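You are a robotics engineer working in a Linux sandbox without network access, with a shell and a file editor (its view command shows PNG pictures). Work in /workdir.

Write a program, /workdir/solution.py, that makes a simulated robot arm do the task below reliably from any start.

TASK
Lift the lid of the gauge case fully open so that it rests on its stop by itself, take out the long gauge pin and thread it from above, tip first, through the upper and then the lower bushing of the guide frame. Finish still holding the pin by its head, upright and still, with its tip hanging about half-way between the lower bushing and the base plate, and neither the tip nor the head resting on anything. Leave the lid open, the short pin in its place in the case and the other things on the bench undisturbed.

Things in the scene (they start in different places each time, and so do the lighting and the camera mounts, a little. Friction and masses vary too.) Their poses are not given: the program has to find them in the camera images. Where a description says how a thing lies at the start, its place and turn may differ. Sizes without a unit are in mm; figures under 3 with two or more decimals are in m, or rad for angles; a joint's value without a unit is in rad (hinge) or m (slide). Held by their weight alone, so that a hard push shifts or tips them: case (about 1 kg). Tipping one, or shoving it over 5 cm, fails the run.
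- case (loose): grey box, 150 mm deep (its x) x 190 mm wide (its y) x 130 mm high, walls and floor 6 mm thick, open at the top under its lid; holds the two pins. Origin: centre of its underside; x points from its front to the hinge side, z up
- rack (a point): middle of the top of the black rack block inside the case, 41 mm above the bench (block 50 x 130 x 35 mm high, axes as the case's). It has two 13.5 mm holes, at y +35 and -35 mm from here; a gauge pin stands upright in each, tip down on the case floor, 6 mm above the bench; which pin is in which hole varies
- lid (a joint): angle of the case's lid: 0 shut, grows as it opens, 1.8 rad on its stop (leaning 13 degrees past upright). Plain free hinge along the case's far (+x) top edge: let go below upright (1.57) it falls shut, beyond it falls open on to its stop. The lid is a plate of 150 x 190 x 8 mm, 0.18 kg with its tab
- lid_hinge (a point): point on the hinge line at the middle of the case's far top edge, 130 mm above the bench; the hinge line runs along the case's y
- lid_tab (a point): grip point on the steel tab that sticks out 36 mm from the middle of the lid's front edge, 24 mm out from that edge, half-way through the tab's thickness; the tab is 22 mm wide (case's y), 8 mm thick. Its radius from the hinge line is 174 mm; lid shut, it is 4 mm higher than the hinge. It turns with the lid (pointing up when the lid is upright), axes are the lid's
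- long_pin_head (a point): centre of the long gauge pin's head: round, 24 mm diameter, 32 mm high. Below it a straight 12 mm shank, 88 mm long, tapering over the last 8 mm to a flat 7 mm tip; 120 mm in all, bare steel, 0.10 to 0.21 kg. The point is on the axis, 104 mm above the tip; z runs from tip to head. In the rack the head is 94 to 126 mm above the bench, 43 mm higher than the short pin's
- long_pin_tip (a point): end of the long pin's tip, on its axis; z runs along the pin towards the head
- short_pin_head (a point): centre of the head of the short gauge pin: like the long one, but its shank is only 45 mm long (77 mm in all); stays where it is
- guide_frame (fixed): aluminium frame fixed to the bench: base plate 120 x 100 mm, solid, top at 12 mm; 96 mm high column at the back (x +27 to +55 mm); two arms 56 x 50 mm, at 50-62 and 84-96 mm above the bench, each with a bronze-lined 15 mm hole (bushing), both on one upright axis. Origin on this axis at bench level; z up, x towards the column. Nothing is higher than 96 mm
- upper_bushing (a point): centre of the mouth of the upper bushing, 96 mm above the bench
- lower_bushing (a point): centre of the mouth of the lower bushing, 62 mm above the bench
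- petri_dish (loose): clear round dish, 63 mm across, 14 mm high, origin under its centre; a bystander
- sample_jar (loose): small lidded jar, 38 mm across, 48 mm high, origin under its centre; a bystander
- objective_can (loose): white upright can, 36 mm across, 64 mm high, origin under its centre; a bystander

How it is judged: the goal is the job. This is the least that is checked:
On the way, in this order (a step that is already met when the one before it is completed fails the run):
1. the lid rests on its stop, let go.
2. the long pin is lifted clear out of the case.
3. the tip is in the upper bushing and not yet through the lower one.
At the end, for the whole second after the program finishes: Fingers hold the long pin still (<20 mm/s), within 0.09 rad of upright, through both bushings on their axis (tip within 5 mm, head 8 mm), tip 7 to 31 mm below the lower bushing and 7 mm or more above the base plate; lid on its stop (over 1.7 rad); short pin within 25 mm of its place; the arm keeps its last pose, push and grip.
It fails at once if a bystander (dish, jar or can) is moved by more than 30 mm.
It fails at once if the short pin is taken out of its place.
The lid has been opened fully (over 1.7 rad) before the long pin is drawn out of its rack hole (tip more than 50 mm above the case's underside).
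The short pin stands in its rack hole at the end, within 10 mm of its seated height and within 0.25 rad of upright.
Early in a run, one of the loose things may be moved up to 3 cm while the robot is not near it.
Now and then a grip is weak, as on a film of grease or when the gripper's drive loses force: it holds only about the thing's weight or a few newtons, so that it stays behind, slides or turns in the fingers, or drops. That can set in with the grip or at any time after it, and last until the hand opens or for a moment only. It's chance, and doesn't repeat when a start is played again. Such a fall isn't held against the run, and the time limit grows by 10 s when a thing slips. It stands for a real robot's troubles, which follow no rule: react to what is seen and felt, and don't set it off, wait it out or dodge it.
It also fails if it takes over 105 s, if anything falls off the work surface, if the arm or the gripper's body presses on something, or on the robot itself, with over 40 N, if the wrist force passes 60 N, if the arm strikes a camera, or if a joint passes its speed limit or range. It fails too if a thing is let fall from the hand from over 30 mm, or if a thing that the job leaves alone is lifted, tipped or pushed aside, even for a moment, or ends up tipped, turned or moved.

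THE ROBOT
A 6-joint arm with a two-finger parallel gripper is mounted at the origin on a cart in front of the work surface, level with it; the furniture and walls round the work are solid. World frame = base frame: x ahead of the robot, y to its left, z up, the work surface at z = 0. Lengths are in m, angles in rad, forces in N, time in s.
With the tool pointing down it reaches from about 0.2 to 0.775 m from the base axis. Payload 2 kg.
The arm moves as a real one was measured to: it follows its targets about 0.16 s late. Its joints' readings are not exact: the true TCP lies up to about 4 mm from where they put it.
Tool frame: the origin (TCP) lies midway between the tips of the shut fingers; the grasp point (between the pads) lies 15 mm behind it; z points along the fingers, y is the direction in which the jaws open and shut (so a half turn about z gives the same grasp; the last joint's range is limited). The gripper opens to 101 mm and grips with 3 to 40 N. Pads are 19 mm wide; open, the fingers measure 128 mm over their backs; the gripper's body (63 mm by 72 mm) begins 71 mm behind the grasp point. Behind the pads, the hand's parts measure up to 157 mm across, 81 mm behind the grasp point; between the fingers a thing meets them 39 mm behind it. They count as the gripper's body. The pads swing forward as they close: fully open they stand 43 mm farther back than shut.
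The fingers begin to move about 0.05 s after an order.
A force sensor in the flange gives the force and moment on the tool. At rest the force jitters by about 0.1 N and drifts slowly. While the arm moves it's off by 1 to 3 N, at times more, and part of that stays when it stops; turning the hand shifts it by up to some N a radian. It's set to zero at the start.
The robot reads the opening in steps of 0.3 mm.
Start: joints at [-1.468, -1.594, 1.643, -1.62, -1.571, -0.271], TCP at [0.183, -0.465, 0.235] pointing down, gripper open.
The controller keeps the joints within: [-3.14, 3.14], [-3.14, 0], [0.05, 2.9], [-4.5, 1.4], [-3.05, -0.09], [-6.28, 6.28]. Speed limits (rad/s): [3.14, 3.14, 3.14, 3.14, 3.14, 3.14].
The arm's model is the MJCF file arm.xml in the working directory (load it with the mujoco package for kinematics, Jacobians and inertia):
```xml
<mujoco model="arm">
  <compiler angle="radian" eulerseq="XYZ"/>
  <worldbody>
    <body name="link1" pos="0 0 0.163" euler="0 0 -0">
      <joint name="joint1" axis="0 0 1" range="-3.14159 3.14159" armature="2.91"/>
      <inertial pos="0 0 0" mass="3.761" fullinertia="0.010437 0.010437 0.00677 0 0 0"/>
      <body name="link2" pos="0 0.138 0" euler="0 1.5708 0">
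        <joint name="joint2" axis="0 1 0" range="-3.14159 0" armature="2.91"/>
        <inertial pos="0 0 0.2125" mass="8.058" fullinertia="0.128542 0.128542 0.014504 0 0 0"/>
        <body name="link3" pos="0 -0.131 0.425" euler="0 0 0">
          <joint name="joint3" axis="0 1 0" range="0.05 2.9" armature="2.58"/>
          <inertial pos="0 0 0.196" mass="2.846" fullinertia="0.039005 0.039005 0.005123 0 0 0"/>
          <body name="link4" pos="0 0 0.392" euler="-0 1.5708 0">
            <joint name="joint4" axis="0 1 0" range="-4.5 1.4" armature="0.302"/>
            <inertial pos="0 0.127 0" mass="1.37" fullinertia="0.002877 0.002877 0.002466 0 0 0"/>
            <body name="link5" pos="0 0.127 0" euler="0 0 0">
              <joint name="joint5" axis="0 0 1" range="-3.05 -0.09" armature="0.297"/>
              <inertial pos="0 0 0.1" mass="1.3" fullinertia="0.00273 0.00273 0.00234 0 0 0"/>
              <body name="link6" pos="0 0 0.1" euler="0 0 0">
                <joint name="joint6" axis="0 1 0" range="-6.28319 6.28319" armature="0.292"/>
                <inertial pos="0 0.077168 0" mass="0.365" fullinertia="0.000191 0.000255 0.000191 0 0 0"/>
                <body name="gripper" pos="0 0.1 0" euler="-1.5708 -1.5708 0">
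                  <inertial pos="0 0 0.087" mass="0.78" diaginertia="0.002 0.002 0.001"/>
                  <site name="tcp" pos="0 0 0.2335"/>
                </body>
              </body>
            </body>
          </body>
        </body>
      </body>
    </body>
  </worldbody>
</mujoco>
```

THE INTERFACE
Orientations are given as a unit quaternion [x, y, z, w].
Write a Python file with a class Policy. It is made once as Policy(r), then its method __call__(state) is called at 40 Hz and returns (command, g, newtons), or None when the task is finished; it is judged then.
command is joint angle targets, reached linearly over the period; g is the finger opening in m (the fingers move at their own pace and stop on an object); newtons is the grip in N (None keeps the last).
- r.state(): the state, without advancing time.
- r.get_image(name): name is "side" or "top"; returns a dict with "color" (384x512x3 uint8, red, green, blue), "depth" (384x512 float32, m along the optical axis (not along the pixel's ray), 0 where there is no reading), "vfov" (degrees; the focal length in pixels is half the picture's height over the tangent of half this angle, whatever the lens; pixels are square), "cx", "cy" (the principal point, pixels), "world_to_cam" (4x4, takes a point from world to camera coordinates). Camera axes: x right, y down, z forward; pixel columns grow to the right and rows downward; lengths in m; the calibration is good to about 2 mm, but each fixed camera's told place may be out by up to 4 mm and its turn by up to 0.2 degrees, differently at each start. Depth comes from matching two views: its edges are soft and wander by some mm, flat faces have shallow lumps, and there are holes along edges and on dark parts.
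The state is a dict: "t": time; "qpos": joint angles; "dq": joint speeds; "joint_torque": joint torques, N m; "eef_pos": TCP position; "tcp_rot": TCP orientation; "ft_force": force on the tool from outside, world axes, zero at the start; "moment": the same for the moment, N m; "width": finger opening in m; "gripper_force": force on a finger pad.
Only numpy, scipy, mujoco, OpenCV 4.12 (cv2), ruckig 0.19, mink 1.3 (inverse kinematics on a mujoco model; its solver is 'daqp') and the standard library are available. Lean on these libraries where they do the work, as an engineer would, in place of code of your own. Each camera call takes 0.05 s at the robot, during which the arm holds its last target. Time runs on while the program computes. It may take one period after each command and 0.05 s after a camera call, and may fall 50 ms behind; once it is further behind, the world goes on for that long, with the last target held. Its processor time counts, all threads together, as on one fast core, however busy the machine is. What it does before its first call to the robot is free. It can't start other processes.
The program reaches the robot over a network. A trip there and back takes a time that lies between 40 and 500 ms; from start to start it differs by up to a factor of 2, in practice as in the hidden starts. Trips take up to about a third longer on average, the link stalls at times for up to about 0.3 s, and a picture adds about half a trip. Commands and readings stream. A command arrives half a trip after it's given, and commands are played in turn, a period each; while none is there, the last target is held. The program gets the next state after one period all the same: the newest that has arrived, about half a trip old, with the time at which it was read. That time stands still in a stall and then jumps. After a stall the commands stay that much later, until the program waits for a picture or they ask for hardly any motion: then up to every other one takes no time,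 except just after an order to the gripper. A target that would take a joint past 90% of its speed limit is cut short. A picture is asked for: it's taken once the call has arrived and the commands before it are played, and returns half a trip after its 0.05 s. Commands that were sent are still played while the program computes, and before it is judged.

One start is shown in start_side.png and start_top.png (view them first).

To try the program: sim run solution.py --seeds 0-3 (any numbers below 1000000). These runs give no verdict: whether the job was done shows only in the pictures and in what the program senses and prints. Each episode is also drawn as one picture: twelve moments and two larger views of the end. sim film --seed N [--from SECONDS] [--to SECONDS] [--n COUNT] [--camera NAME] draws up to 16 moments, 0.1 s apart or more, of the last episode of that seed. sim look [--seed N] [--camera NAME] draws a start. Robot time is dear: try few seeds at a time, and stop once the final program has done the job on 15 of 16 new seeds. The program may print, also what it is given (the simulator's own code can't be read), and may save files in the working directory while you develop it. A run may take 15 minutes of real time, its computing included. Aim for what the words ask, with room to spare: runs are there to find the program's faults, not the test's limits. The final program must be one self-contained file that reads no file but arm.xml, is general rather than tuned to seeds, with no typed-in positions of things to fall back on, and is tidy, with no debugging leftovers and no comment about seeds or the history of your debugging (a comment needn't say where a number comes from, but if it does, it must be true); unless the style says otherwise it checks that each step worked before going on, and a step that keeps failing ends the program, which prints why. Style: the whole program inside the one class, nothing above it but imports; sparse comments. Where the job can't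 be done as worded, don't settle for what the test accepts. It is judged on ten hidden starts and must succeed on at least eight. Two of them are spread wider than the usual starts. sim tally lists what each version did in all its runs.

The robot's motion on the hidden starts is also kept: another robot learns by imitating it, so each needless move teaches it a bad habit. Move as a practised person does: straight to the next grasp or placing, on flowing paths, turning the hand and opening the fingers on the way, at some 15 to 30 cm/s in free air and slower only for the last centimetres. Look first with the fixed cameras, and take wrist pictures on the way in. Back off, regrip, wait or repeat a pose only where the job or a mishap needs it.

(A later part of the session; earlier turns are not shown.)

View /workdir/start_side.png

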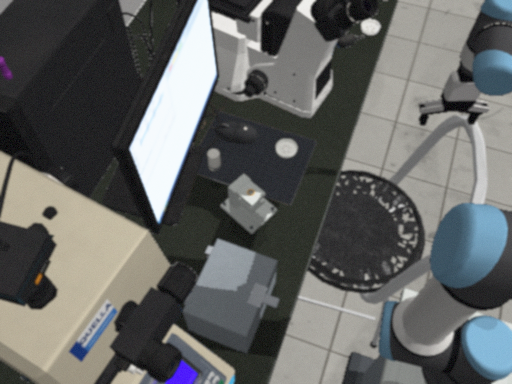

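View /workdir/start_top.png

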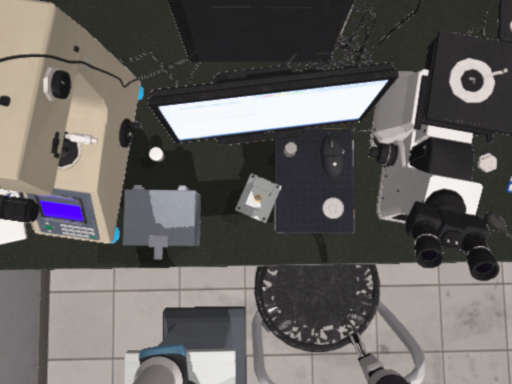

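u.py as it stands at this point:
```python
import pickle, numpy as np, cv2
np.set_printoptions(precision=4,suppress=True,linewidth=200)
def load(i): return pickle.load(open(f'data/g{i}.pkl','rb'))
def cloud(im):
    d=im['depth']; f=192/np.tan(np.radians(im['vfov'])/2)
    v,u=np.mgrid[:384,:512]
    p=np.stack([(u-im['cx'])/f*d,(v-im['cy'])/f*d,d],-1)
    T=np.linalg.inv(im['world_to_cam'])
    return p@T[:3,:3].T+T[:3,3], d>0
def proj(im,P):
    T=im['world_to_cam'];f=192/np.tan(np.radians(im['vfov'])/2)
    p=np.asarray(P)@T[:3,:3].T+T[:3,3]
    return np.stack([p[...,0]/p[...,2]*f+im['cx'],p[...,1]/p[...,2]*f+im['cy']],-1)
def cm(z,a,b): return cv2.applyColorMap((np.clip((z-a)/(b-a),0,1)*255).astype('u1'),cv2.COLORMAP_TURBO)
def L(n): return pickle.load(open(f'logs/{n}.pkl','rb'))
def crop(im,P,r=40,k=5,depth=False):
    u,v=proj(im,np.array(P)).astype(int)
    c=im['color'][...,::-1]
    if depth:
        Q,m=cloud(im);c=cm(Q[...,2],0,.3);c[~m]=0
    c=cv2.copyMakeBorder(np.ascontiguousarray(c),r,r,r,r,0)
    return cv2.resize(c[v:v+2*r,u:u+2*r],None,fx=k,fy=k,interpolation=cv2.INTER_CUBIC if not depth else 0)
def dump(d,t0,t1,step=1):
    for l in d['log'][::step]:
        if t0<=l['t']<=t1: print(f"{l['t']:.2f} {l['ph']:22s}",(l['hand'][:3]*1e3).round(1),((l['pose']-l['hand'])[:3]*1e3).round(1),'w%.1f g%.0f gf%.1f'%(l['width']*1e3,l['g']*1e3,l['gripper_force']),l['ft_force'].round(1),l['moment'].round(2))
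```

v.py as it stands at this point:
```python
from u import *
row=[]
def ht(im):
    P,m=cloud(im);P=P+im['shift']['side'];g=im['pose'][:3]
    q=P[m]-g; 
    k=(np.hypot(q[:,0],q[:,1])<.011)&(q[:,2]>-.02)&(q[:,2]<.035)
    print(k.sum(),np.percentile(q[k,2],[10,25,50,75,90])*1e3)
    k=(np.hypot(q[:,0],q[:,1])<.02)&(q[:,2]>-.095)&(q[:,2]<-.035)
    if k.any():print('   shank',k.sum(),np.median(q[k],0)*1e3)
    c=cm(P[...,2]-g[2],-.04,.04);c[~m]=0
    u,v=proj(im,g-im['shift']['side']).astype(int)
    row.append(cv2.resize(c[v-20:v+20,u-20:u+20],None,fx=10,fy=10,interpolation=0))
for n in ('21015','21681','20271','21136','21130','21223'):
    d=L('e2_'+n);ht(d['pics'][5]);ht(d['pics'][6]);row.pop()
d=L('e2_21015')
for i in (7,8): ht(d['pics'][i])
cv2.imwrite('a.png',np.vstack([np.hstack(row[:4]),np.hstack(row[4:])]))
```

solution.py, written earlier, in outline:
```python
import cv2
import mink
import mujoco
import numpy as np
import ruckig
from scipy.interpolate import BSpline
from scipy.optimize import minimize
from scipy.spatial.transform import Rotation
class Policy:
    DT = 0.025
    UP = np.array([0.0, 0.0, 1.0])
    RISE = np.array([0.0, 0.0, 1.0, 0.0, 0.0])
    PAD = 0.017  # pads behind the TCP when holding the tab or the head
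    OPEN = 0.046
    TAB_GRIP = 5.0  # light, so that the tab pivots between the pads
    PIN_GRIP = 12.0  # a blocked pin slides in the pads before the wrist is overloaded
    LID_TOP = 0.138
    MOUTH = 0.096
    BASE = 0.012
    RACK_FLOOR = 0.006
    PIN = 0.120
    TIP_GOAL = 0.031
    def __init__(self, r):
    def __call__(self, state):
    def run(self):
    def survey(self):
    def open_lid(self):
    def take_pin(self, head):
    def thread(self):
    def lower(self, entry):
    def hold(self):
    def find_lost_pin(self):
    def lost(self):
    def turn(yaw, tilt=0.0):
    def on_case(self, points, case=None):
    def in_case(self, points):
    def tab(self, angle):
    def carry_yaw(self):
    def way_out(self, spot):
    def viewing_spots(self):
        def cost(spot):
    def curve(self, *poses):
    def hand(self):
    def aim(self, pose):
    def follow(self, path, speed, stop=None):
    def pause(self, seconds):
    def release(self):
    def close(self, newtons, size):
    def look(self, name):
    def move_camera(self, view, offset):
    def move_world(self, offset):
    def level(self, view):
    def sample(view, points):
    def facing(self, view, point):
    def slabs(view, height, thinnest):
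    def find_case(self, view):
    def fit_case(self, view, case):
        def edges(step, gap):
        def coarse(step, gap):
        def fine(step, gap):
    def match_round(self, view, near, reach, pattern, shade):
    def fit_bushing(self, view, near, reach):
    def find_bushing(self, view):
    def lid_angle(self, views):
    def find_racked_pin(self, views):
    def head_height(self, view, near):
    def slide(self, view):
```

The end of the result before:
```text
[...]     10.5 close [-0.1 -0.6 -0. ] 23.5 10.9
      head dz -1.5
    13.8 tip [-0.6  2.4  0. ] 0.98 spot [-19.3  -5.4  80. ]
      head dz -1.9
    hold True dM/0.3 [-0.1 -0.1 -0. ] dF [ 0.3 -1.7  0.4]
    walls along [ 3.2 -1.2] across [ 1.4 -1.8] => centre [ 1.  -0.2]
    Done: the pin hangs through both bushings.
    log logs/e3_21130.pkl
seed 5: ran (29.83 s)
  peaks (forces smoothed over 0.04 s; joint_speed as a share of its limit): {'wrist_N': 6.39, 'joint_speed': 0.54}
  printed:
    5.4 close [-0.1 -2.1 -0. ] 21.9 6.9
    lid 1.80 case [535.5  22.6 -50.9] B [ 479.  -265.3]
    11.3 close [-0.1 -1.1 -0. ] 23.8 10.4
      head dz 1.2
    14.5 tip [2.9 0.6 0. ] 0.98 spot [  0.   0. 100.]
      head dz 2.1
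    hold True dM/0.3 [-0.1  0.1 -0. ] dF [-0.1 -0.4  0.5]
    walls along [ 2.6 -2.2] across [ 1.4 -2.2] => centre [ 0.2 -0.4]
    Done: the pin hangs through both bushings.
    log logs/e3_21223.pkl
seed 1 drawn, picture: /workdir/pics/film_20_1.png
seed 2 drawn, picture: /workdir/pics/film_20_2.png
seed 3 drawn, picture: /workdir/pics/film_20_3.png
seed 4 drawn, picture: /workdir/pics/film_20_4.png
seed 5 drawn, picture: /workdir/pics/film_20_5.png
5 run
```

```bash
cd /workdir; cat > v.py <<'E'
from u import *
d=L('e3_21681');dump(d,9.5,10.4,1);print()
d=L('e3_20271');dump(d,10.4,12.4,2);print();dump(d,14.6,17.2,2)
row=[]
c=d['vars']['case']
for i,im in enumerate(d['pics']):
    print(i,im['name'],im['t'])
    if 3<=i: row.append(crop(im,[c[0],c[1],.12] if im['t']<16 else im['pose'][:3]-[0,0,.04],35,6))
row+=[row[0]*0]*(10-len(row))
cv2.imwrite('a.png',np.vstack([np.hstack(row[:5]),np.hstack(row[5:10])]))
E
python v.py
```

View /workdir/a.png

```text
9.50 take_pin:117           [498.8  55.6 137.2] [ -0.    0.  -24.4] w45.9 g46 gf0.0 [2.  5.5 0.1] [ 0.03 -0.02  0.11]
9.53 take_pin:117           [498.8  55.7 135.6] [ -0.   0. -24.] w45.9 g46 gf0.0 [1.2 6.1 0.1] [ 0.04 -0.02  0.11]
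9.56 take_pin:117           [498.9  55.6 133.4] [ -0.1   0.  -22.7] w45.9 g46 gf0.0 [2.3 6.2 0.8] [ 0.02 -0.03  0.1 ]
9.58 take_pin:117           [498.9  55.6 131.7] [ -0.1   0.  -21.5] w45.9 g46 gf0.0 [1.3 6.8 1.2] [ 0.02 -0.02  0.12]
9.61 take_pin:117           [498.9  55.7 130. ] [ -0.1   0.  -20. ] w45.9 g46 gf0.0 [1.4 6.  0.8] [ 0.01 -0.03  0.1 ]
9.63 take_pin:117           [498.9  55.6 128.4] [ -0.1   0.  -18.4] w45.9 g46 gf0.0 [1.1 5.4 0.4] [ 0.03 -0.02  0.08]
9.66 take_pin:117           [498.9  55.6 126.6] [ -0.1   0.  -16.6] w45.9 g46 gf0.0 [2.1 5.  0.6] [ 0.03 -0.03  0.1 ]
9.68 take_pin:119/close:500 [498.9  55.6 124.9] [ -0.1   0.  -14.9] w45.9 g44 gf0.0 [2.6 5.4 0.4] [ 0.01 -0.04  0.11]
9.70 take_pin:119/close:500 [498.8  55.6 123.8] [ -0.1   0.  -13.8] w45.9 g42 gf0.0 [2.2 5.9 0.9] [ 0.02 -0.05  0.1 ]
9.72 take_pin:119/close:500 [498.8  55.6 122. ] [ -0.1   0.  -12. ] w45.9 g41 gf0.0 [2.1 5.2 0.4] [ 0.02 -0.05  0.11]
9.76 take_pin:119/close:500 [498.8  55.6 119.7] [-0.   0.  -9.7] w45.9 g39 gf0.0 [1.5 5.5 0.7] [ 0.02 -0.02  0.09]
9.78 take_pin:119/close:500 [498.8  55.7 118.6] [-0.  -0.  -8.6] w45.9 g37 gf0.0 [0.5 5.2 0.8] [ 0.02 -0.03  0.11]
9.80 take_pin:119/close:500 [498.8  55.6 117. ] [-0.  0. -7.] w45.9 g35 gf0.0 [0.9 4.9 1.1] [ 0.01 -0.03  0.08]
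9.82 take_pin:119/close:500 [498.8  55.7 115.6] [ 0.  -0.  -5.6] w45.9 g33 gf0.0 [2.1 5.7 0.2] [ 0.02 -0.02  0.08]
9.86 take_pin:119/close:500 [498.7  55.7 113.9] [ 0.1 -0.  -3.9] w45.9 g32 gf0.0 [ 1.8  5.2 -0.5] [ 0.04 -0.01  0.1 ]
9.88 take_pin:119/close:500 [498.7  55.7 113. ] [ 0.1 -0.  -3. ] w45.9 g30 gf0.0 [ 1.5  5.5 -0.5] [ 0.04 -0.01  0.1 ]
9.91 take_pin:119/close:500 [498.8  55.6 112.3] [ 0.   0.  -2.3] w44.6 g28 gf0.0 [ 1.   5.7 -0.5] [ 0.01 -0.01  0.1 ]
9.93 take_pin:119/close:500 [498.7  55.7 111.7] [ 0.1 -0.  -1.7] w44.3 g26 gf0.0 [ 1.6  5.9 -0.5] [ 0.01 -0.01  0.1 ]
9.96 take_pin:119/close:500 [498.7  55.7 111.2] [ 0.1 -0.  -1.2] w42.7 g24 gf0.0 [ 1.3  5.2 -0.6] [ 0.03 -0.    0.1 ]
9.97 take_pin:119/close:500 [498.7  55.7 111.1] [ 0.1 -0.  -1.1] w42.2 g23 gf0.0 [ 1.4  5.2 -1.1] [ 0.03 -0.02  0.09]
9.99 take_pin:119/close:500 [498.7  55.6 110.8] [ 0.1  0.  -0.8] w40.3 g21 gf0.0 [ 1.2  5.2 -1. ] [ 0.02 -0.02  0.09]
10.03 take_pin:119/close:500 [498.7  55.7 110.5] [ 0.  -0.  -0.5] w37.9 g19 gf0.0 [ 1.6  5.3 -0.4] [ 0.01 -0.01  0.09]
10.06 take_pin:119/close:500 [498.7  55.7 110.3] [ 0.  -0.  -0.3] w35.8 g0 gf0.0 [ 1.8  5.5 -0.2] [ 0.03 -0.02  0.09]
10.07 take_pin:119/close:500 [498.7  55.6 110.3] [ 0.   0.  -0.3] w35.0 g0 gf0.0 [ 2.   5.6 -0.4] [ 0.03 -0.03  0.09]
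10.08 take_pin:119/close:500 [498.8  55.7 110.3] [ 0.  -0.  -0.3] w33.9 g0 gf0.3 [2.2 6.  0.6] [ 0.24 -0.    0.1 ]
10.11 take_pin:119/close:500 [498.8  55.7 110.2] [ 0.  -0.  -0.2] w32.0 g0 gf0.0 [1.5 5.4 0.4] [ 0.01 -0.02  0.08]
10.16 take_pin:119/close:500 [498.8  55.7 110.1] [ 0.  -0.  -0.1] w28.6 g0 gf0.0 [2.  5.  0.2] [ 0.01 -0.02  0.08]
10.18 take_pin:119/close:500 [498.8  55.7 110.1] [ 0.  -0.  -0.1] w26.7 g0 gf0.0 [2.1 5.5 0.3] [ 0.02 -0.02  0.09]
10.21 take_pin:119/close:500 [498.8  55.7 110.1] [-0.  -0.  -0.1] w24.8 g0 gf1.2 [2.  4.6 0.4] [-0.36 -0.03  0.08]
10.23 take_pin:119/close:500 [498.9  55.8 110.1] [-0.1 -0.1 -0.1] w24.0 g0 gf11.0 [1.8 7.6 4.1] [0.98 0.02 0.09]
10.26 take_pin:119/close:500 [498.9  55.9 110.2] [-0.1 -0.2 -0.2] w24.0 g0 gf10.6 [1.9 7.3 2.4] [0.8  0.04 0.09]
10.28 thread:130             [498.9  55.9 110.2] [-0.1 -0.2 -0.2] w24.0 g0 gf10.5 [1.9 6.9 2.2] [0.75 0.03 0.09]
10.30 thread:130             [498.9  55.9 110.2] [-0.1 -0.2 -0. ] w24.0 g0 gf10.5 [1.7 7.  2.5] [0.76 0.04 0.08]
10.32 thread:130             [498.9  55.9 110.2] [-0.1 -0.2  0.4] w24.0 g0 gf10.5 [1.7 7.  2.6] [0.76 0.03 0.09]
10.36 thread:130             [498.9  55.9 110.2] [-0.1 -0.2  1.2] w24.0 g0 gf10.5 [1.6 7.1 2.5] [0.76 0.02 0.1 ]
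10.38 thread:130             [498.9  55.9 110.2] [-0.1 -0.2  2.3] w24.0 g0 gf10.5 [1.8 6.9 2.5] [0.75 0.02 0.09]

10.42 take_pin:119/close:500 [529.4   0.2 127.1] [ -0.1   0.  -17.1] w45.9 g35 gf0.0 [-0.3  0.9  0.5] [-0.02 -0.01  0.  ]
10.47 take_pin:119/close:500 [529.4   0.2 123.1] [ -0.1   0.  -13.1] w45.9 g32 gf0.0 [-0.9  1.  -0.9] [ 0.   -0.02 -0.02]
10.53 take_pin:119/close:500 [529.4   0.2 119.1] [-0.   0.  -9.1] w45.9 g28 gf0.0 [-0.1  1.2 -0.2] [-0.02 -0.01 -0.01]
10.58 take_pin:119/close:500 [529.3   0.3 115.9] [ 0.   0.  -5.9] w45.9 g24 gf0.0 [ 0.7  0.8 -0.4] [-0.01 -0.01 -0.01]
10.62 take_pin:119/close:500 [529.3   0.3 114.2] [ 0.  -0.  -4.2] w45.9 g21 gf0.0 [ 0.4  1.5 -0.7] [-0.02 -0.01  0.  ]
10.67 take_pin:119/close:500 [529.3   0.3 112.4] [ 0.  -0.  -2.4] w44.9 g0 gf0.0 [ 0.9  2.1 -0.3] [-0.03 -0.02  0.  ]
10.73 take_pin:119/close:500 [529.3   0.3 111.1] [ 0.1 -0.  -1.1] w40.3 g0 gf0.0 [ 0.5  1.8 -0.4] [-0.03 -0.02 -0.  ]
10.78 take_pin:119/close:500 [529.3   0.3 110.6] [ 0.  -0.  -0.6] w36.8 g0 gf0.0 [ 0.5  1.4 -0.1] [-0.01 -0.01 -0.01]
10.83 take_pin:119/close:500 [529.3   0.3 110.3] [ 0.  -0.  -0.3] w33.1 g0 gf0.0 [ 0.2  0.8 -0. ] [-0.01 -0.02 -0.01]
10.87 take_pin:119/close:500 [529.3   0.3 110.2] [ 0.  -0.  -0.2] w30.7 g0 gf0.0 [ 0.1  0.9 -0.3] [-0.02 -0.03 -0.01]
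10.93 take_pin:119/close:500 [529.3   0.2 110.1] [-0.   0.  -0.1] w25.9 g0 gf0.0 [ 0.2  0.9 -0.3] [ 0.01 -0.   -0.  ]
10.98 take_pin:119/close:500 [529.4   0.1 110.1] [-0.1  0.1 -0.1] w23.5 g0 gf10.8 [-0.1 -0.8  2.8] [-0.59  0.16  0.01]
11.03 thread:130             [529.4   0.1 110.2] [-0.1  0.2 -0.2] w23.5 g0 gf10.7 [ 0.  -1.   2.2] [-0.46  0.16  0.01]
11.07 thread:130             [529.4   0.1 110.2] [-0.1  0.2  0.4] w23.5 g0 gf10.7 [ 0.  -0.7  2.4] [-0.44  0.17  0.01]
11.13 thread:130             [529.4   0.  110.2] [-0.1  0.2  2.3] w23.5 g0 gf10.7 [ 0.  -0.8  2.3] [-0.46  0.16  0.  ]
11.18 thread:130             [529.4   0.  110.2] [-0.1  0.2  6. ] w23.5 g0 gf10.5 [ 0.  -1.5  1.1] [-0.73  0.13  0.02]
11.22 thread:130             [529.4   0.  110.1] [-0.   0.2 10.9] w24.0 g0 gf4.9 [-0.1 -0.5  0.7] [-0.49  0.08  0.  ]
11.26 thread:130             [529.3   0.1 110.1] [-0.   0.2 15.9] w24.0 g0 gf4.4 [ 0.  -0.7  0.8] [-0.48  0.07 -0.  ]
11.33 thread:130             [529.3   0.1 110.1] [-0.   0.2 20.9] w24.0 g0 gf4.2 [-0.1 -0.4  0.5] [-0.48  0.07  0.  ]
11.37 thread:130             [529.3   0.1 110. ] [ 0.   0.2 25.9] w24.0 g0 gf4.2 [ 0.2 -0.8  0.9] [-0.46  0.08 -0.  ]
11.43 thread:130             [529.3   0.1 110.1] [-0.   0.2 31.1] w24.0 g0 gf4.2 [-0.2 -0.8  0.5] [-0.46  0.08  0.01]
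11.47 thread:130             [529.2   0.1 110.2] [ 0.1  0.1 36.7] w24.0 g0 gf4.2 [-0.2 -1.1 -0.1] [-0.43  0.08  0.02]
11.53 thread:130             [529.2   0.1 111. ] [ 0.1  0.1 42.3] w24.0 g0 gf4.0 [-0.  -0.4 -1.4] [-0.43  0.07 -0.  ]
11.57 thread:130             [529.2   0.1 112.4] [ 0.1  0.1 48.1] w23.8 g0 gf3.7 [-0.5  0.  -1.6] [-0.44  0.06 -0.  ]
11.62 thread:130             [529.2   0.1 115.2] [ 0.2  0.1 53.4] w23.8 g0 gf3.9 [ 0.   0.9 -1.5] [-0.39  0.06  0.01]
11.68 thread:130             [529.2   0.1 120.2] [ 0.1  0.1 57.3] w23.8 g0 gf3.9 [-0.3 -0.2 -1.2] [-0.31  0.04 -0.  ]
11.72 thread:130             [529.3   0.1 123.9] [ 0.   0.1 63.6] w23.8 g0 gf3.9 [0.2 1.3 0.2] [-0.26  0.02 -0.02]
11.78 thread:130             [529.3   0.2 128.5] [-0.   0.1 70.1] w23.5 g0 gf3.9 [ 0.6  1.  -0. ] [-0.16  0.03  0.02]
11.79 thread:130             [529.3   0.2 130.1] [-0.   0.1 80.7] w23.5 g0 gf3.9 [0.3 1.  0.6] [-0.14  0.03  0.01]
11.84 thread:130             [529.4   0.2 135.1] [-0.   0.  88.2] w23.5 g0 gf3.8 [ 0.5  0.7 -1. ] [-0.05 -0.01  0.01]
11.91 thread:130             [529.4   0.2 142.3] [-0.  -0.9 93.4] w20.6 g0 gf0.1 [ 0.2 -0.5  0.5] [-0.34  0.01  0.  ]
11.95 thread:130             [529.4   0.2 147.3] [-0.  -2.7 99.5] w12.0 g0 gf0.0 [0.6 1.4 1.1] [-0.02  0.01  0.  ]
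12.03 thread:130             [529.4   0.2 157.4] [ 0.  -4.5 96.2] w0.3 g0 gf0.0 [ 0.3  1.  -1.4] [ 0.   -0.    0.01]
12.07 thread:130             [529.4   0.2 165.1] [-0.  -5.2 90.8] w0.0 g0 gf0.0 [ 0.4  1.3 -1.5] [-0.01 -0.    0.01]
12.13 thread:130             [529.5   0.2 175.1] [-0.1 -5.2 80.8] w-0.0 g0 gf0.0 [ 0.7  1.7 -2. ] [-0.02 -0.01 -0.  ]
12.18 find_lost_pin:183/release:297 [529.5   0.2 183.1] [-0.1 -5.2 72.8] w-0.0 g46 gf0.0 [ 0.7  1.9 -1.9] [-0.   -0.01 -0.  ]
12.20 find_lost_pin:183/release:297 [529.6   0.2 188.3] [-0.1 -5.2 67.7] w-0.0 g46 gf0.0 [ 0.7 -0.1 -0.8] [ 0.01 -0.02 -0.  ]
12.25 find_lost_pin:183/release:297 [529.7   0.2 199.3] [-0.2 -5.1 56.7] w-0.0 g46 gf0.0 [ 1.2  0.7 -1.2] [-0.01 -0.01 -0.01]
12.33 find_lost_pin:183/release:297 [529.8  -0.3 218.8] [-0.4 -4.6 37.2] w-0.0 g46 gf0.0 [1.2 1.9 0.3] [ 0.03 -0.01  0.01]
12.38 find_lost_pin:183/release:297 [529.9  -1.1 228.4] [-0.5 -3.9 27.5] w-0.0 g46 gf0.0 [-0.5  1.6 -0.1] [ 0.03 -0.   -0.02]

14.64 take_pin:117           [534.8   4.  139. ] [  0.    0.  -28.6] w45.9 g46 gf0.0 [0.2 1.9 0.2] [-0.02 -0.01  0.02]
14.70 take_pin:117           [534.8   4.  135.2] [ -0.    0.  -25.2] w45.9 g46 gf0.0 [0.4 0.8 0.2] [-0.   -0.01  0.01]
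14.74 take_pin:119/close:500 [534.9   4.  132.5] [ -0.1   0.  -22.5] w45.9 g44 gf0.0 [-0.   1.5  0.5] [-0.01 -0.03 -0.01]
14.78 take_pin:119/close:500 [534.9   4.  129.8] [ -0.1   0.  -19.8] w45.9 g41 gf0.0 [-1.1  1.5  0.3] [-0.02 -0.02 -0.02]
14.84 take_pin:119/close:500 [534.9   4.  125.8] [ -0.1   0.  -15.8] w45.9 g37 gf0.0 [-0.2  1.  -0.3] [-0.01 -0.02 -0.01]
14.90 take_pin:119/close:500 [534.9   4.  121.8] [ -0.1   0.  -11.8] w45.9 g33 gf0.0 [ 0.1  1.4 -0. ] [-0.01 -0.01 -0.01]
14.94 take_pin:119/close:500 [534.8   4.  119. ] [-0.  0. -9.] w45.9 g30 gf0.0 [-0.   0.5 -0.4] [-0.02 -0.01  0.  ]
14.97 take_pin:119/close:500 [534.8   4.  116.9] [-0.  -0.  -6.9] w45.9 g26 gf0.0 [-0.8  1.1  0.2] [-0.03 -0.01 -0.02]
15.05 take_pin:119/close:500 [534.7   4.  113.2] [ 0.1 -0.  -3.2] w45.7 g23 gf0.0 [-0.1  1.9  0. ] [-0.02 -0.03 -0.02]
15.09 take_pin:119/close:500 [534.7   4.  112. ] [ 0.1 -0.  -2. ] w43.0 g19 gf0.0 [-1.6  2.2 -0.2] [-0.04 -0.01 -0.02]
15.13 take_pin:119/close:500 [534.7   4.  111.2] [ 0.1 -0.  -1.2] w39.8 g0 gf0.0 [-0.9  1.4  0.1] [-0.03 -0.01 -0.02]
15.17 take_pin:119/close:500 [534.7   4.  110.8] [ 0.1 -0.  -0.8] w37.4 g0 gf0.0 [-1.1  1.6 -0.2] [-0.01 -0.03 -0.02]
15.22 take_pin:119/close:500 [534.7   4.  110.4] [ 0.1 -0.  -0.4] w33.9 g0 gf0.0 [-0.7  1.4 -0. ] [-0.02 -0.02 -0.03]
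15.29 take_pin:119/close:500 [534.8   4.  110.2] [ 0.   0.  -0.2] w28.6 g0 gf0.0 [-0.6  1.2  0.3] [-0.02 -0.01 -0.  ]
15.34 take_pin:119/close:500 [534.8   3.9 110.1] [ 0.   0.1 -0.1] w25.1 g0 gf6.1 [-0.6 -0.9  3.5] [-0.96  0.18  0.02]
15.40 take_pin:119/close:500 [534.9   3.6 110.3] [-0.1  0.4 -0.3] w24.6 g0 gf10.4 [-0.4 -1.   3.1] [-1.04  0.22  0.01]
15.45 thread:130             [534.9   3.6 110.3] [-0.1  0.4 -0.1] w24.6 g0 gf10.4 [-0.2 -1.1  3.3] [-1.03  0.21  0.01]
15.50 thread:130             [534.9   3.6 110.2] [-0.1  0.4  1.1] w24.6 g0 gf10.4 [-0.5 -0.7  3.4] [-1.01  0.22  0.01]
15.54 thread:130             [534.9   3.6 110.2] [-0.1  0.4  3.9] w24.6 g0 gf10.4 [-0.5 -0.9  3.1] [-1.01  0.22  0.02]
15.58 thread:130             [534.9   3.6 110.2] [-0.1  0.4  8.3] w24.6 g0 gf10.4 [-0.3 -0.9  3.3] [-1.02  0.22  0.01]
15.63 thread:130             [534.9   3.6 110.2] [-0.1  0.4 13.2] w24.6 g0 gf10.4 [-0.6 -0.6  3.4] [-1.01  0.23  0.02]
15.68 thread:130             [534.9   3.6 110.3] [-0.1  0.4 18.2] w24.6 g0 gf10.4 [-0.2 -0.9  3.3] [-1.01  0.22  0.02]
15.74 thread:130             [534.9   3.6 110.2] [-0.1  0.4 23.2] w24.6 g0 gf10.4 [-0.4 -0.8  3.3] [-1.02  0.21  0.01]
15.79 thread:130             [534.9   3.6 110.3] [-0.1  0.4 28.2] w24.6 g0 gf10.3 [-0.6 -0.9  2.7] [-1.03  0.19  0.01]
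15.85 thread:130             [534.7   3.6 110.6] [ 0.1  0.4 33.3] w24.6 g0 gf10.8 [-0.7 -0.6 -0.8] [-1.03  0.17  0.03]
15.89 thread:130             [534.6   3.7 111.5] [ 0.2  0.3 38.6] w24.3 g0 gf10.9 [ 0.   0.5 -1.1] [-0.63  0.09  0.  ]
15.93 thread:130             [534.6   3.8 113.1] [ 0.2  0.2 43.7] w24.3 g0 gf10.8 [-0.   0.4 -1.4] [-0.59  0.09  0.01]
15.98 thread:130             [534.6   3.8 116.2] [ 0.2  0.2 48.2] w24.3 g0 gf10.8 [ 0.1 -0.2 -1.5] [-0.5   0.05  0.01]
16.04 thread:130             [534.7   3.9 120.9] [ 0.1  0.1 52.1] w24.3 g0 gf10.8 [-0.3 -0.  -1.3] [-0.34  0.03  0.01]
16.09 thread:130             [534.7   3.9 125.3] [ 0.1  0.1 57.1] w24.3 g0 gf10.8 [-0.4  2.1 -1.1] [-0.24  0.03  0.  ]
16.15 thread:130             [534.8   4.  130.8] [ 0.   0.1 62.1] w24.3 g0 gf10.8 [-0.3  0.3 -2.3] [-0.1  -0.02  0.  ]
16.19 thread:130             [534.8   4.  135. ] [ 0.   0.  69.6] w24.3 g0 gf10.8 [ 0.8  1.7 -1.6] [-0.05 -0.01 -0.  ]
16.25 thread:130             [534.8   4.  141.2] [ 0.  -0.  75.8] w24.3 g0 gf10.8 [ 0.2  1.1 -1.7] [-0.   -0.02  0.01]
16.30 thread:130             [534.8   4.  147.2] [-0.  -0.4 82.4] w24.3 g0 gf10.8 [ 0.6  2.2 -1.1] [-0.01 -0.02 -0.  ]
16.34 thread:130             [534.8   4.  152.6] [-0.1 -1.8 89.1] w24.3 g0 gf10.8 [ 0.4  0.6 -0.6] [-0.02 -0.02 -0.02]
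16.38 thread:130             [534.8   4.  158.5] [-0.2 -4.5 94.7] w24.3 g0 gf10.8 [-0.5  0.3 -1.2] [-0.01 -0.02 -0.01]
16.45 thread:130             [534.9   4.  169.1] [-0.4 -8.3 94.5] w24.3 g0 gf10.8 [-0.   1.2 -2.6] [-0.02 -0.01 -0.01]
16.50 thread:130             [534.9   4.  178.2] [ -0.6 -12.9  94.7] w24.3 g0 gf10.8 [ 0.9  0.9 -2.6] [-0.02 -0.01  0.01]
16.55 thread:130             [535.    4.  188.2] [ -0.8 -18.1  92.8] w24.3 g0 gf10.8 [ 0.4  0.4 -2. ] [-0.02 -0.01 -0.  ]
16.59 thread:130             [535.1   3.9 197.3] [ -1.1 -23.8  90.8] w24.3 g0 gf10.8 [ 0.5  0.3 -1.2] [-0.01 -0.02 -0.  ]
16.65 thread:130             [535.2   3.7 210.2] [ -1.4 -29.6  84. ] w24.3 g0 gf10.8 [ 0.8  1.  -1.5] [ 0.02 -0.03  0.  ]
16.70 thread:130             [535.2   3.3 221.6] [ -1.6 -35.3  78.1] w24.3 g0 gf10.8 [-1.2  1.5 -1.1] [ 0.05 -0.02 -0.01]
16.75 thread:130             [535.2   2.1 233.1] [ -1.9 -40.4  71.4] w24.3 g0 gf10.8 [-1.2  0.7 -0.3] [ 0.06 -0.03  0.  ]
16.79 thread:130             [535.2   0.4 242.4] [ -2.1 -45.2  66.3] w24.3 g0 gf10.8 [-0.4  0.8 -1.5] [ 0.05 -0.03 -0.  ]
16.79 thread:130             [535.2   0.4 242.4] [ -2.3 -51.8  70.1] w24.3 g0 gf10.8 [-0.4  0.8 -1.5] [ 0.05 -0.03 -0.  ]
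16.79 thread:130             [535.2   0.4 242.4] [ -2.3 -58.4  73.7] w24.3 g0 gf10.8 [-0.4  0.8 -1.5] [ 0.05 -0.03 -0.  ]
16.95 thread:130             [534.7 -10.8 272.5] [ -1.7 -53.9  46.8] w24.3 g0 gf10.8 [ 0.9  1.2 -0.6] [ 0.05 -0.01 -0.01]
16.99 thread:130             [534.6 -14.9 279.1] [ -1.2 -56.6  43.2] w24.3 g0 gf10.8 [ 0.5  1.4 -2.4] [ 0.04 -0.01 -0.02]
17.05 thread:130             [534.4 -20.7 286.9] [ -0.5 -57.5  38.1] w24.3 g0 gf10.8 [0.2 1.6 0.6] [-0.16 -0.01  0.  ]
17.07 thread:130             [534.3 -22.7 289.4] [  0.3 -62.4  38. ] w24.3 g0 gf10.8 [0.8 1.8 0.6] [-0.17 -0.02 -0.  ]
17.11 thread:130             [534.2 -24.7 291.9] [  1.2 -67.3  37.7] w24.3 g0 gf10.8 [-0.2  2.6 -0.9] [-0.04 -0.02  0.  ]
17.18 thread:130             [533.7 -29.5 296.7] [  2.6 -69.4  34.9] w24.3 g0 gf10.8 [-2.2  1.8 -2.1] [ 0.08 -0.01 -0.02]
0 top 0.0
1 side 0.0
2 top 3.3333
3 top 7.525
4 side 7.525
5 top 12.4583
6 side 12.4583
7 side 18.15
8 side 23.1833
```

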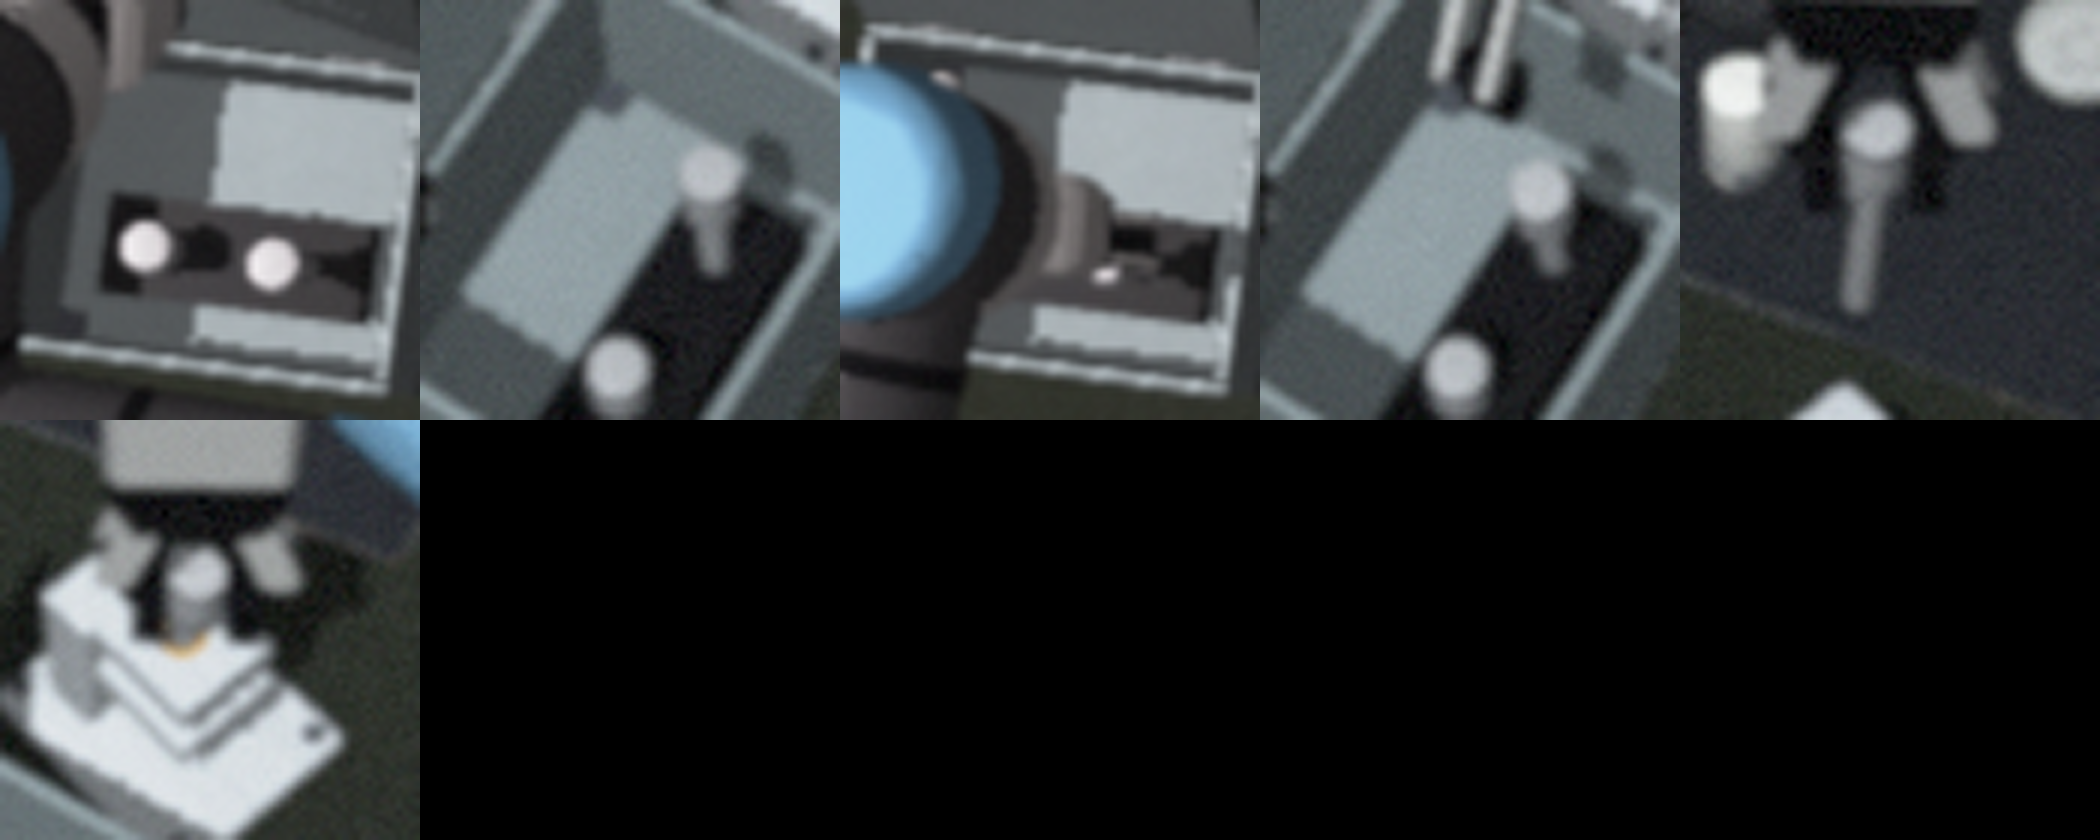

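```bash
cd /workdir; cat >> u.py <<'E'
class R:
    def get_image(s,n): return s.im
def replay(d,idx):
    from solution import Policy
    r=R();p=Policy(r);V=[]
    for i in idx:
        r.im=d['pics'][i];p.shift={k:v.copy() for k,v in r.im['shift'].items()};V.append(p.look(r.im['name']))
    p.case=d['vars']['case'];p.bushing=d['vars']['bushing'];p.pose=r.im['pose']
    return p,V
E
cat > v.py <<'E'
from u import *
row=[]
for n in ('e2_21681','e3_21681','e2_21015','e3_21136','e3_21130','e3_21223','e3_20271'):
    d=L(n);p,V=replay(d,(3,4))
    print(n,p.case,[(p.in_case(p.find_racked_pin(v))*1e3).round(1) for v in (V,V[:1],V[1:]) if p.find_racked_pin(v) is not None])
    x,y=np.mgrid[.09:-.09:-.0006,.11:-.11:-.0006]
    row.append(np.vstack([p.sample(v,p.on_case(np.dstack([x,y,0*x+z])))[...,::-1] for v,z in((V[0],.126),(V[0],.041),(V[1],.041))]))
cv2.imwrite('a.png',np.hstack(row[:6]))
dump(L('e3_21681'),4.2,8,3)
E
python v.py
```

View /workdir/a.png

```text
e2_21681 [0.5193 0.0298 0.0766] [array([[-18.7,  31.2, 126. ]]), array([[-18.7,  31.2, 126. ]]), array([[-21.,  34., 126.]])]
e3_21681 [0.5196 0.0263 0.0768] [array([[-18.4,  30.8, 126. ]]), array([[-18.8,  30.9, 126. ]]), array([[-20.6,  33.8, 126. ]])]
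e2_21015 [ 0.5709 -0.0327 -0.1954] [array([[-17.7,  32.5, 126. ]]), array([[-17.4,  32.5, 126. ]]), array([[-17.5,  36.3, 126. ]])]
e3_21136 [ 0.5726 -0.0236  0.1058] [array([[-18.4, -36.1, 126. ]]), array([[-18.6, -36. , 126. ]]), array([[-20.4, -33.7, 126. ]])]
e3_21130 [ 0.575  -0.0523 -0.1702] [array([[-18.4, -35.7, 126. ]]), array([[-18.3, -35.5, 126. ]]), array([[-18.7, -29.3, 126. ]])]
e3_21223 [ 0.5355  0.0226 -0.0509] [array([[-18.1, -32.8, 126. ]]), array([[-18. , -33.2, 126. ]]), array([[-20. , -34.8, 126. ]])]
e3_20271 [ 0.5522  0.0304 -0.1618] [array([[-17.7, -33.5, 126. ]]), array([[-17.7, -33.6, 126. ]]), array([[-13.3, -37. , 126. ]])]
4.23 open_lid:95/close:500  [416.4  22.4 140.8] [ 4.2 -0.6 -6.8] w45.9 g35 gf0.0 [0.1 4.8 0.9] [-0.09  0.8   0.09]
4.31 open_lid:95/close:500  [418.6  22.1 137.1] [ 2.  -0.3 -3.1] w45.9 g30 gf0.0 [0.3 5.5 1. ] [-0.08  0.81  0.09]
4.38 open_lid:95/close:500  [419.7  21.9 135.2] [ 0.9 -0.1 -1.2] w43.3 g24 gf0.0 [-0.9  6.2  1.2] [-0.1  0.8  0.1]
4.44 open_lid:95/close:500  [420.1  21.9 134.6] [ 0.5 -0.1 -0.6] w39.2 g19 gf0.0 [-0.9  5.1  1.2] [-0.09  0.81  0.09]
4.53 open_lid:95/close:500  [420.4  21.8 134.2] [ 0.2 -0.  -0.2] w32.6 g0 gf0.0 [-0.8  5.2  1. ] [-0.1   0.82  0.08]
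4.61 open_lid:95/close:500  [420.5  21.8 134.1] [ 0.1 -0.  -0.1] w27.2 g0 gf1.0 [-1.5  5.5  2.3] [-0.26  0.84 -0.01]
4.68 open_lid:95/close:500  [420.7  21.4 134.3] [-0.1  0.3 -0.3] w21.9 g0 gf4.1 [-3.4  1.2  5.2] [-0.93  0.87 -0.43]
4.75 open_lid:100           [420.7  21.5 134.3] [-0.1  0.3 -0.1] w21.9 g0 gf6.9 [-3.5  3.9  5.3] [-0.58  0.97 -0.28]
4.82 open_lid:100           [420.7  21.5 134.3] [-0.   0.2  2.2] w21.9 g0 gf6.9 [-3.7  4.   5.2] [-0.56  0.98 -0.27]
4.90 open_lid:100           [420.7  21.5 134.3] [0.3 0.  8.4] w21.9 g0 gf6.9 [-4.   3.6  5.7] [-0.57  1.   -0.27]
4.97 open_lid:100           [420.7  21.5 134.3] [ 1.4 -0.2 18.5] w21.9 g0 gf6.9 [-4.1  3.6  5.2] [-0.57  1.02 -0.28]
5.06 open_lid:100           [420.7  21.5 134.4] [ 3.6 -0.5 31.2] w21.9 g0 gf6.4 [-0.7  3.6  1.7] [-0.68  0.69 -0.35]
5.12 open_lid:100           [420.7  21.5 135.4] [ 7.  -0.7 43.4] w21.9 g0 gf6.3 [2.  3.6 0.8] [-0.68  0.38 -0.38]
5.20 open_lid:100           [420.8  21.5 138.8] [11.1 -0.9 52.7] w21.9 g0 gf6.3 [ 1.8  4.7 -0.5] [-0.38  0.6  -0.25]
5.28 open_lid:100           [421.3  21.4 145.4] [15.9 -0.9 58.6] w21.9 g0 gf6.6 [-0.9  5.5 -1.2] [0.12 1.56 0.08]
5.36 open_lid:100           [422.9  21.2 156.4] [20.5 -0.6 59.5] w21.9 g0 gf6.1 [-2.6  4.5 -0.4] [0.07 1.75 0.08]
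5.43 open_lid:100           [425.5  20.9 168.3] [25.   0.1 59.1] w21.9 g0 gf5.4 [-2.5  5.2 -1.2] [0.1  1.62 0.1 ]
5.51 open_lid:100           [429.1  20.7 180.8] [29.4  0.9 57.4] w21.9 g0 gf4.9 [-1.9  6.4  0.6] [0.16 1.49 0.16]
5.58 open_lid:100           [433.6  20.6 193.4] [33.7  1.7 55.1] w21.9 g0 gf4.6 [-1.6  6.8  0.1] [0.25 1.34 0.23]
5.66 open_lid:100           [439.   20.6 205.7] [37.8  2.4 52.4] w21.9 g0 gf4.5 [-1.2  7.3  0.4] [0.31 1.31 0.34]
5.73 open_lid:100           [445.2  20.9 217.5] [41.8  2.9 49.3] w21.9 g0 gf4.6 [-2.5  8.7  1.2] [0.37 1.34 0.37]
5.80 open_lid:100           [451.6  21.2 227.6] [46.3  3.4 47.1] w21.9 g0 gf4.7 [-1.8  7.1  0.2] [0.41 1.42 0.39]
5.87 open_lid:100           [458.6  21.7 237.3] [50.8  3.8 44.5] w21.9 g0 gf4.8 [-2.2  7.5  1. ] [0.44 1.43 0.39]
5.95 open_lid:100           [468.3  22.4 248.7] [53.1  4.  39.2] w21.9 g0 gf4.9 [-4.2  7.8  0.8] [0.46 1.45 0.4 ]
6.03 open_lid:100           [478.9  23.3 259.2] [54.9  4.2 33.9] w21.9 g0 gf5.0 [-2.8  6.5  3.9] [0.49 1.42 0.4 ]
6.11 open_lid:100           [489.2  24.  267.9] [57.3  4.4 29.4] w21.9 g0 gf5.1 [-3.7  9.   2.3] [0.55 1.42 0.43]
6.18 open_lid:100           [500.1  24.9 275.7] [59.4  4.5 24.8] w21.9 g0 gf5.2 [-3.2  8.1  3.3] [0.63 1.36 0.46]
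6.24 open_lid:100           [509.   25.6 281.2] [63.8  4.8 21.5] w21.9 g0 gf5.3 [-3.5  9.2  4.7] [0.7  1.29 0.49]
6.33 open_lid:100           [522.3  26.7 288.1] [63.9  4.8 15.8] w21.9 g0 gf5.5 [-3.9  8.7  3.4] [0.83 1.24 0.53]
6.41 open_lid:100           [536.1  27.8 293.8] [63.5  4.7 10.1] w21.9 g0 gf5.7 [-2.4  9.9  5.9] [0.89 1.12 0.55]
6.48 open_lid:100           [549.   28.8 298. ] [63.6  4.7  5.1] w21.9 g0 gf6.0 [-2.3  8.5  4.6] [0.94 1.   0.54]
6.56 open_lid:100           [562.1  29.8 301.1] [60.5  4.4  0.6] w21.9 g0 gf6.2 [-2.6 10.5  6.3] [0.95 0.87 0.54]
6.62 open_lid:100           [573.9  30.7 303. ] [54.6  4.  -2.4] w21.9 g0 gf6.4 [-1.6  9.1  7. ] [0.94 0.72 0.51]
6.69 open_lid:100           [585.8  31.6 304.2] [44.9  3.2 -4. ] w21.9 g0 gf6.5 [-3.   8.   8.5] [0.94 0.57 0.5 ]
6.78 open_lid:101/release:297 [600.4  32.8 304.4] [30.4  2.1 -4.3] w21.9 g46 gf6.6 [-1.6  9.9  7.3] [0.94 0.28 0.5 ]
6.86 open_lid:101/release:297 [613.3  33.8 303.6] [17.6  1.1 -3.5] w21.9 g46 gf6.7 [ 0.7 10.3  8. ] [0.93 0.01 0.48]
6.93 open_lid:101/release:297 [621.8  34.5 302.5] [ 9.1  0.4 -2.4] w21.9 g46 gf6.7 [0.  9.4 8.2] [ 0.88 -0.15  0.46]
6.98 open_lid:101/release:297 [625.6  34.8 301.9] [ 5.3  0.1 -1.8] w21.9 g46 gf6.7 [0.9 8.7 8. ] [ 0.85 -0.18  0.44]
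7.08 take_pin:117           [629.1  34.8 300.4] [ 1.8  0.1 -0.2] w32.0 g46 gf0.0 [-0.1  4.9  1.6] [-0.08  0.66  0.08]
7.76 take_pin:117           [630.9  34.9 300.1] [-1.2  0.2 -0.2] w45.9 g46 gf0.0 [-0.7  4.9  1.5] [-0.09  0.67  0.09]
7.83 take_pin:117           [630.9  34.9 300.2] [-5.7  0.9 -0.9] w45.9 g46 gf0.0 [-0.6  5.3  1.8] [-0.07  0.67  0.08]
7.90 take_pin:117           [630.9  34.9 300.1] [-13.9   2.2  -2.2] w45.9 g46 gf0.0 [-0.7  5.1  1.7] [-0.08  0.66  0.07]
7.98 take_pin:117           [630.7  34.9 300.1] [-25.4   4.   -4.2] w45.9 g46 gf0.0 [-0.4  4.8  2.1] [-0.1   0.65  0.08]
[ WARN:0@2.399] global loadsave.cpp:1063 imwrite_ Unsupported depth image for selected encoder is fallbacked to CV_8U.
```

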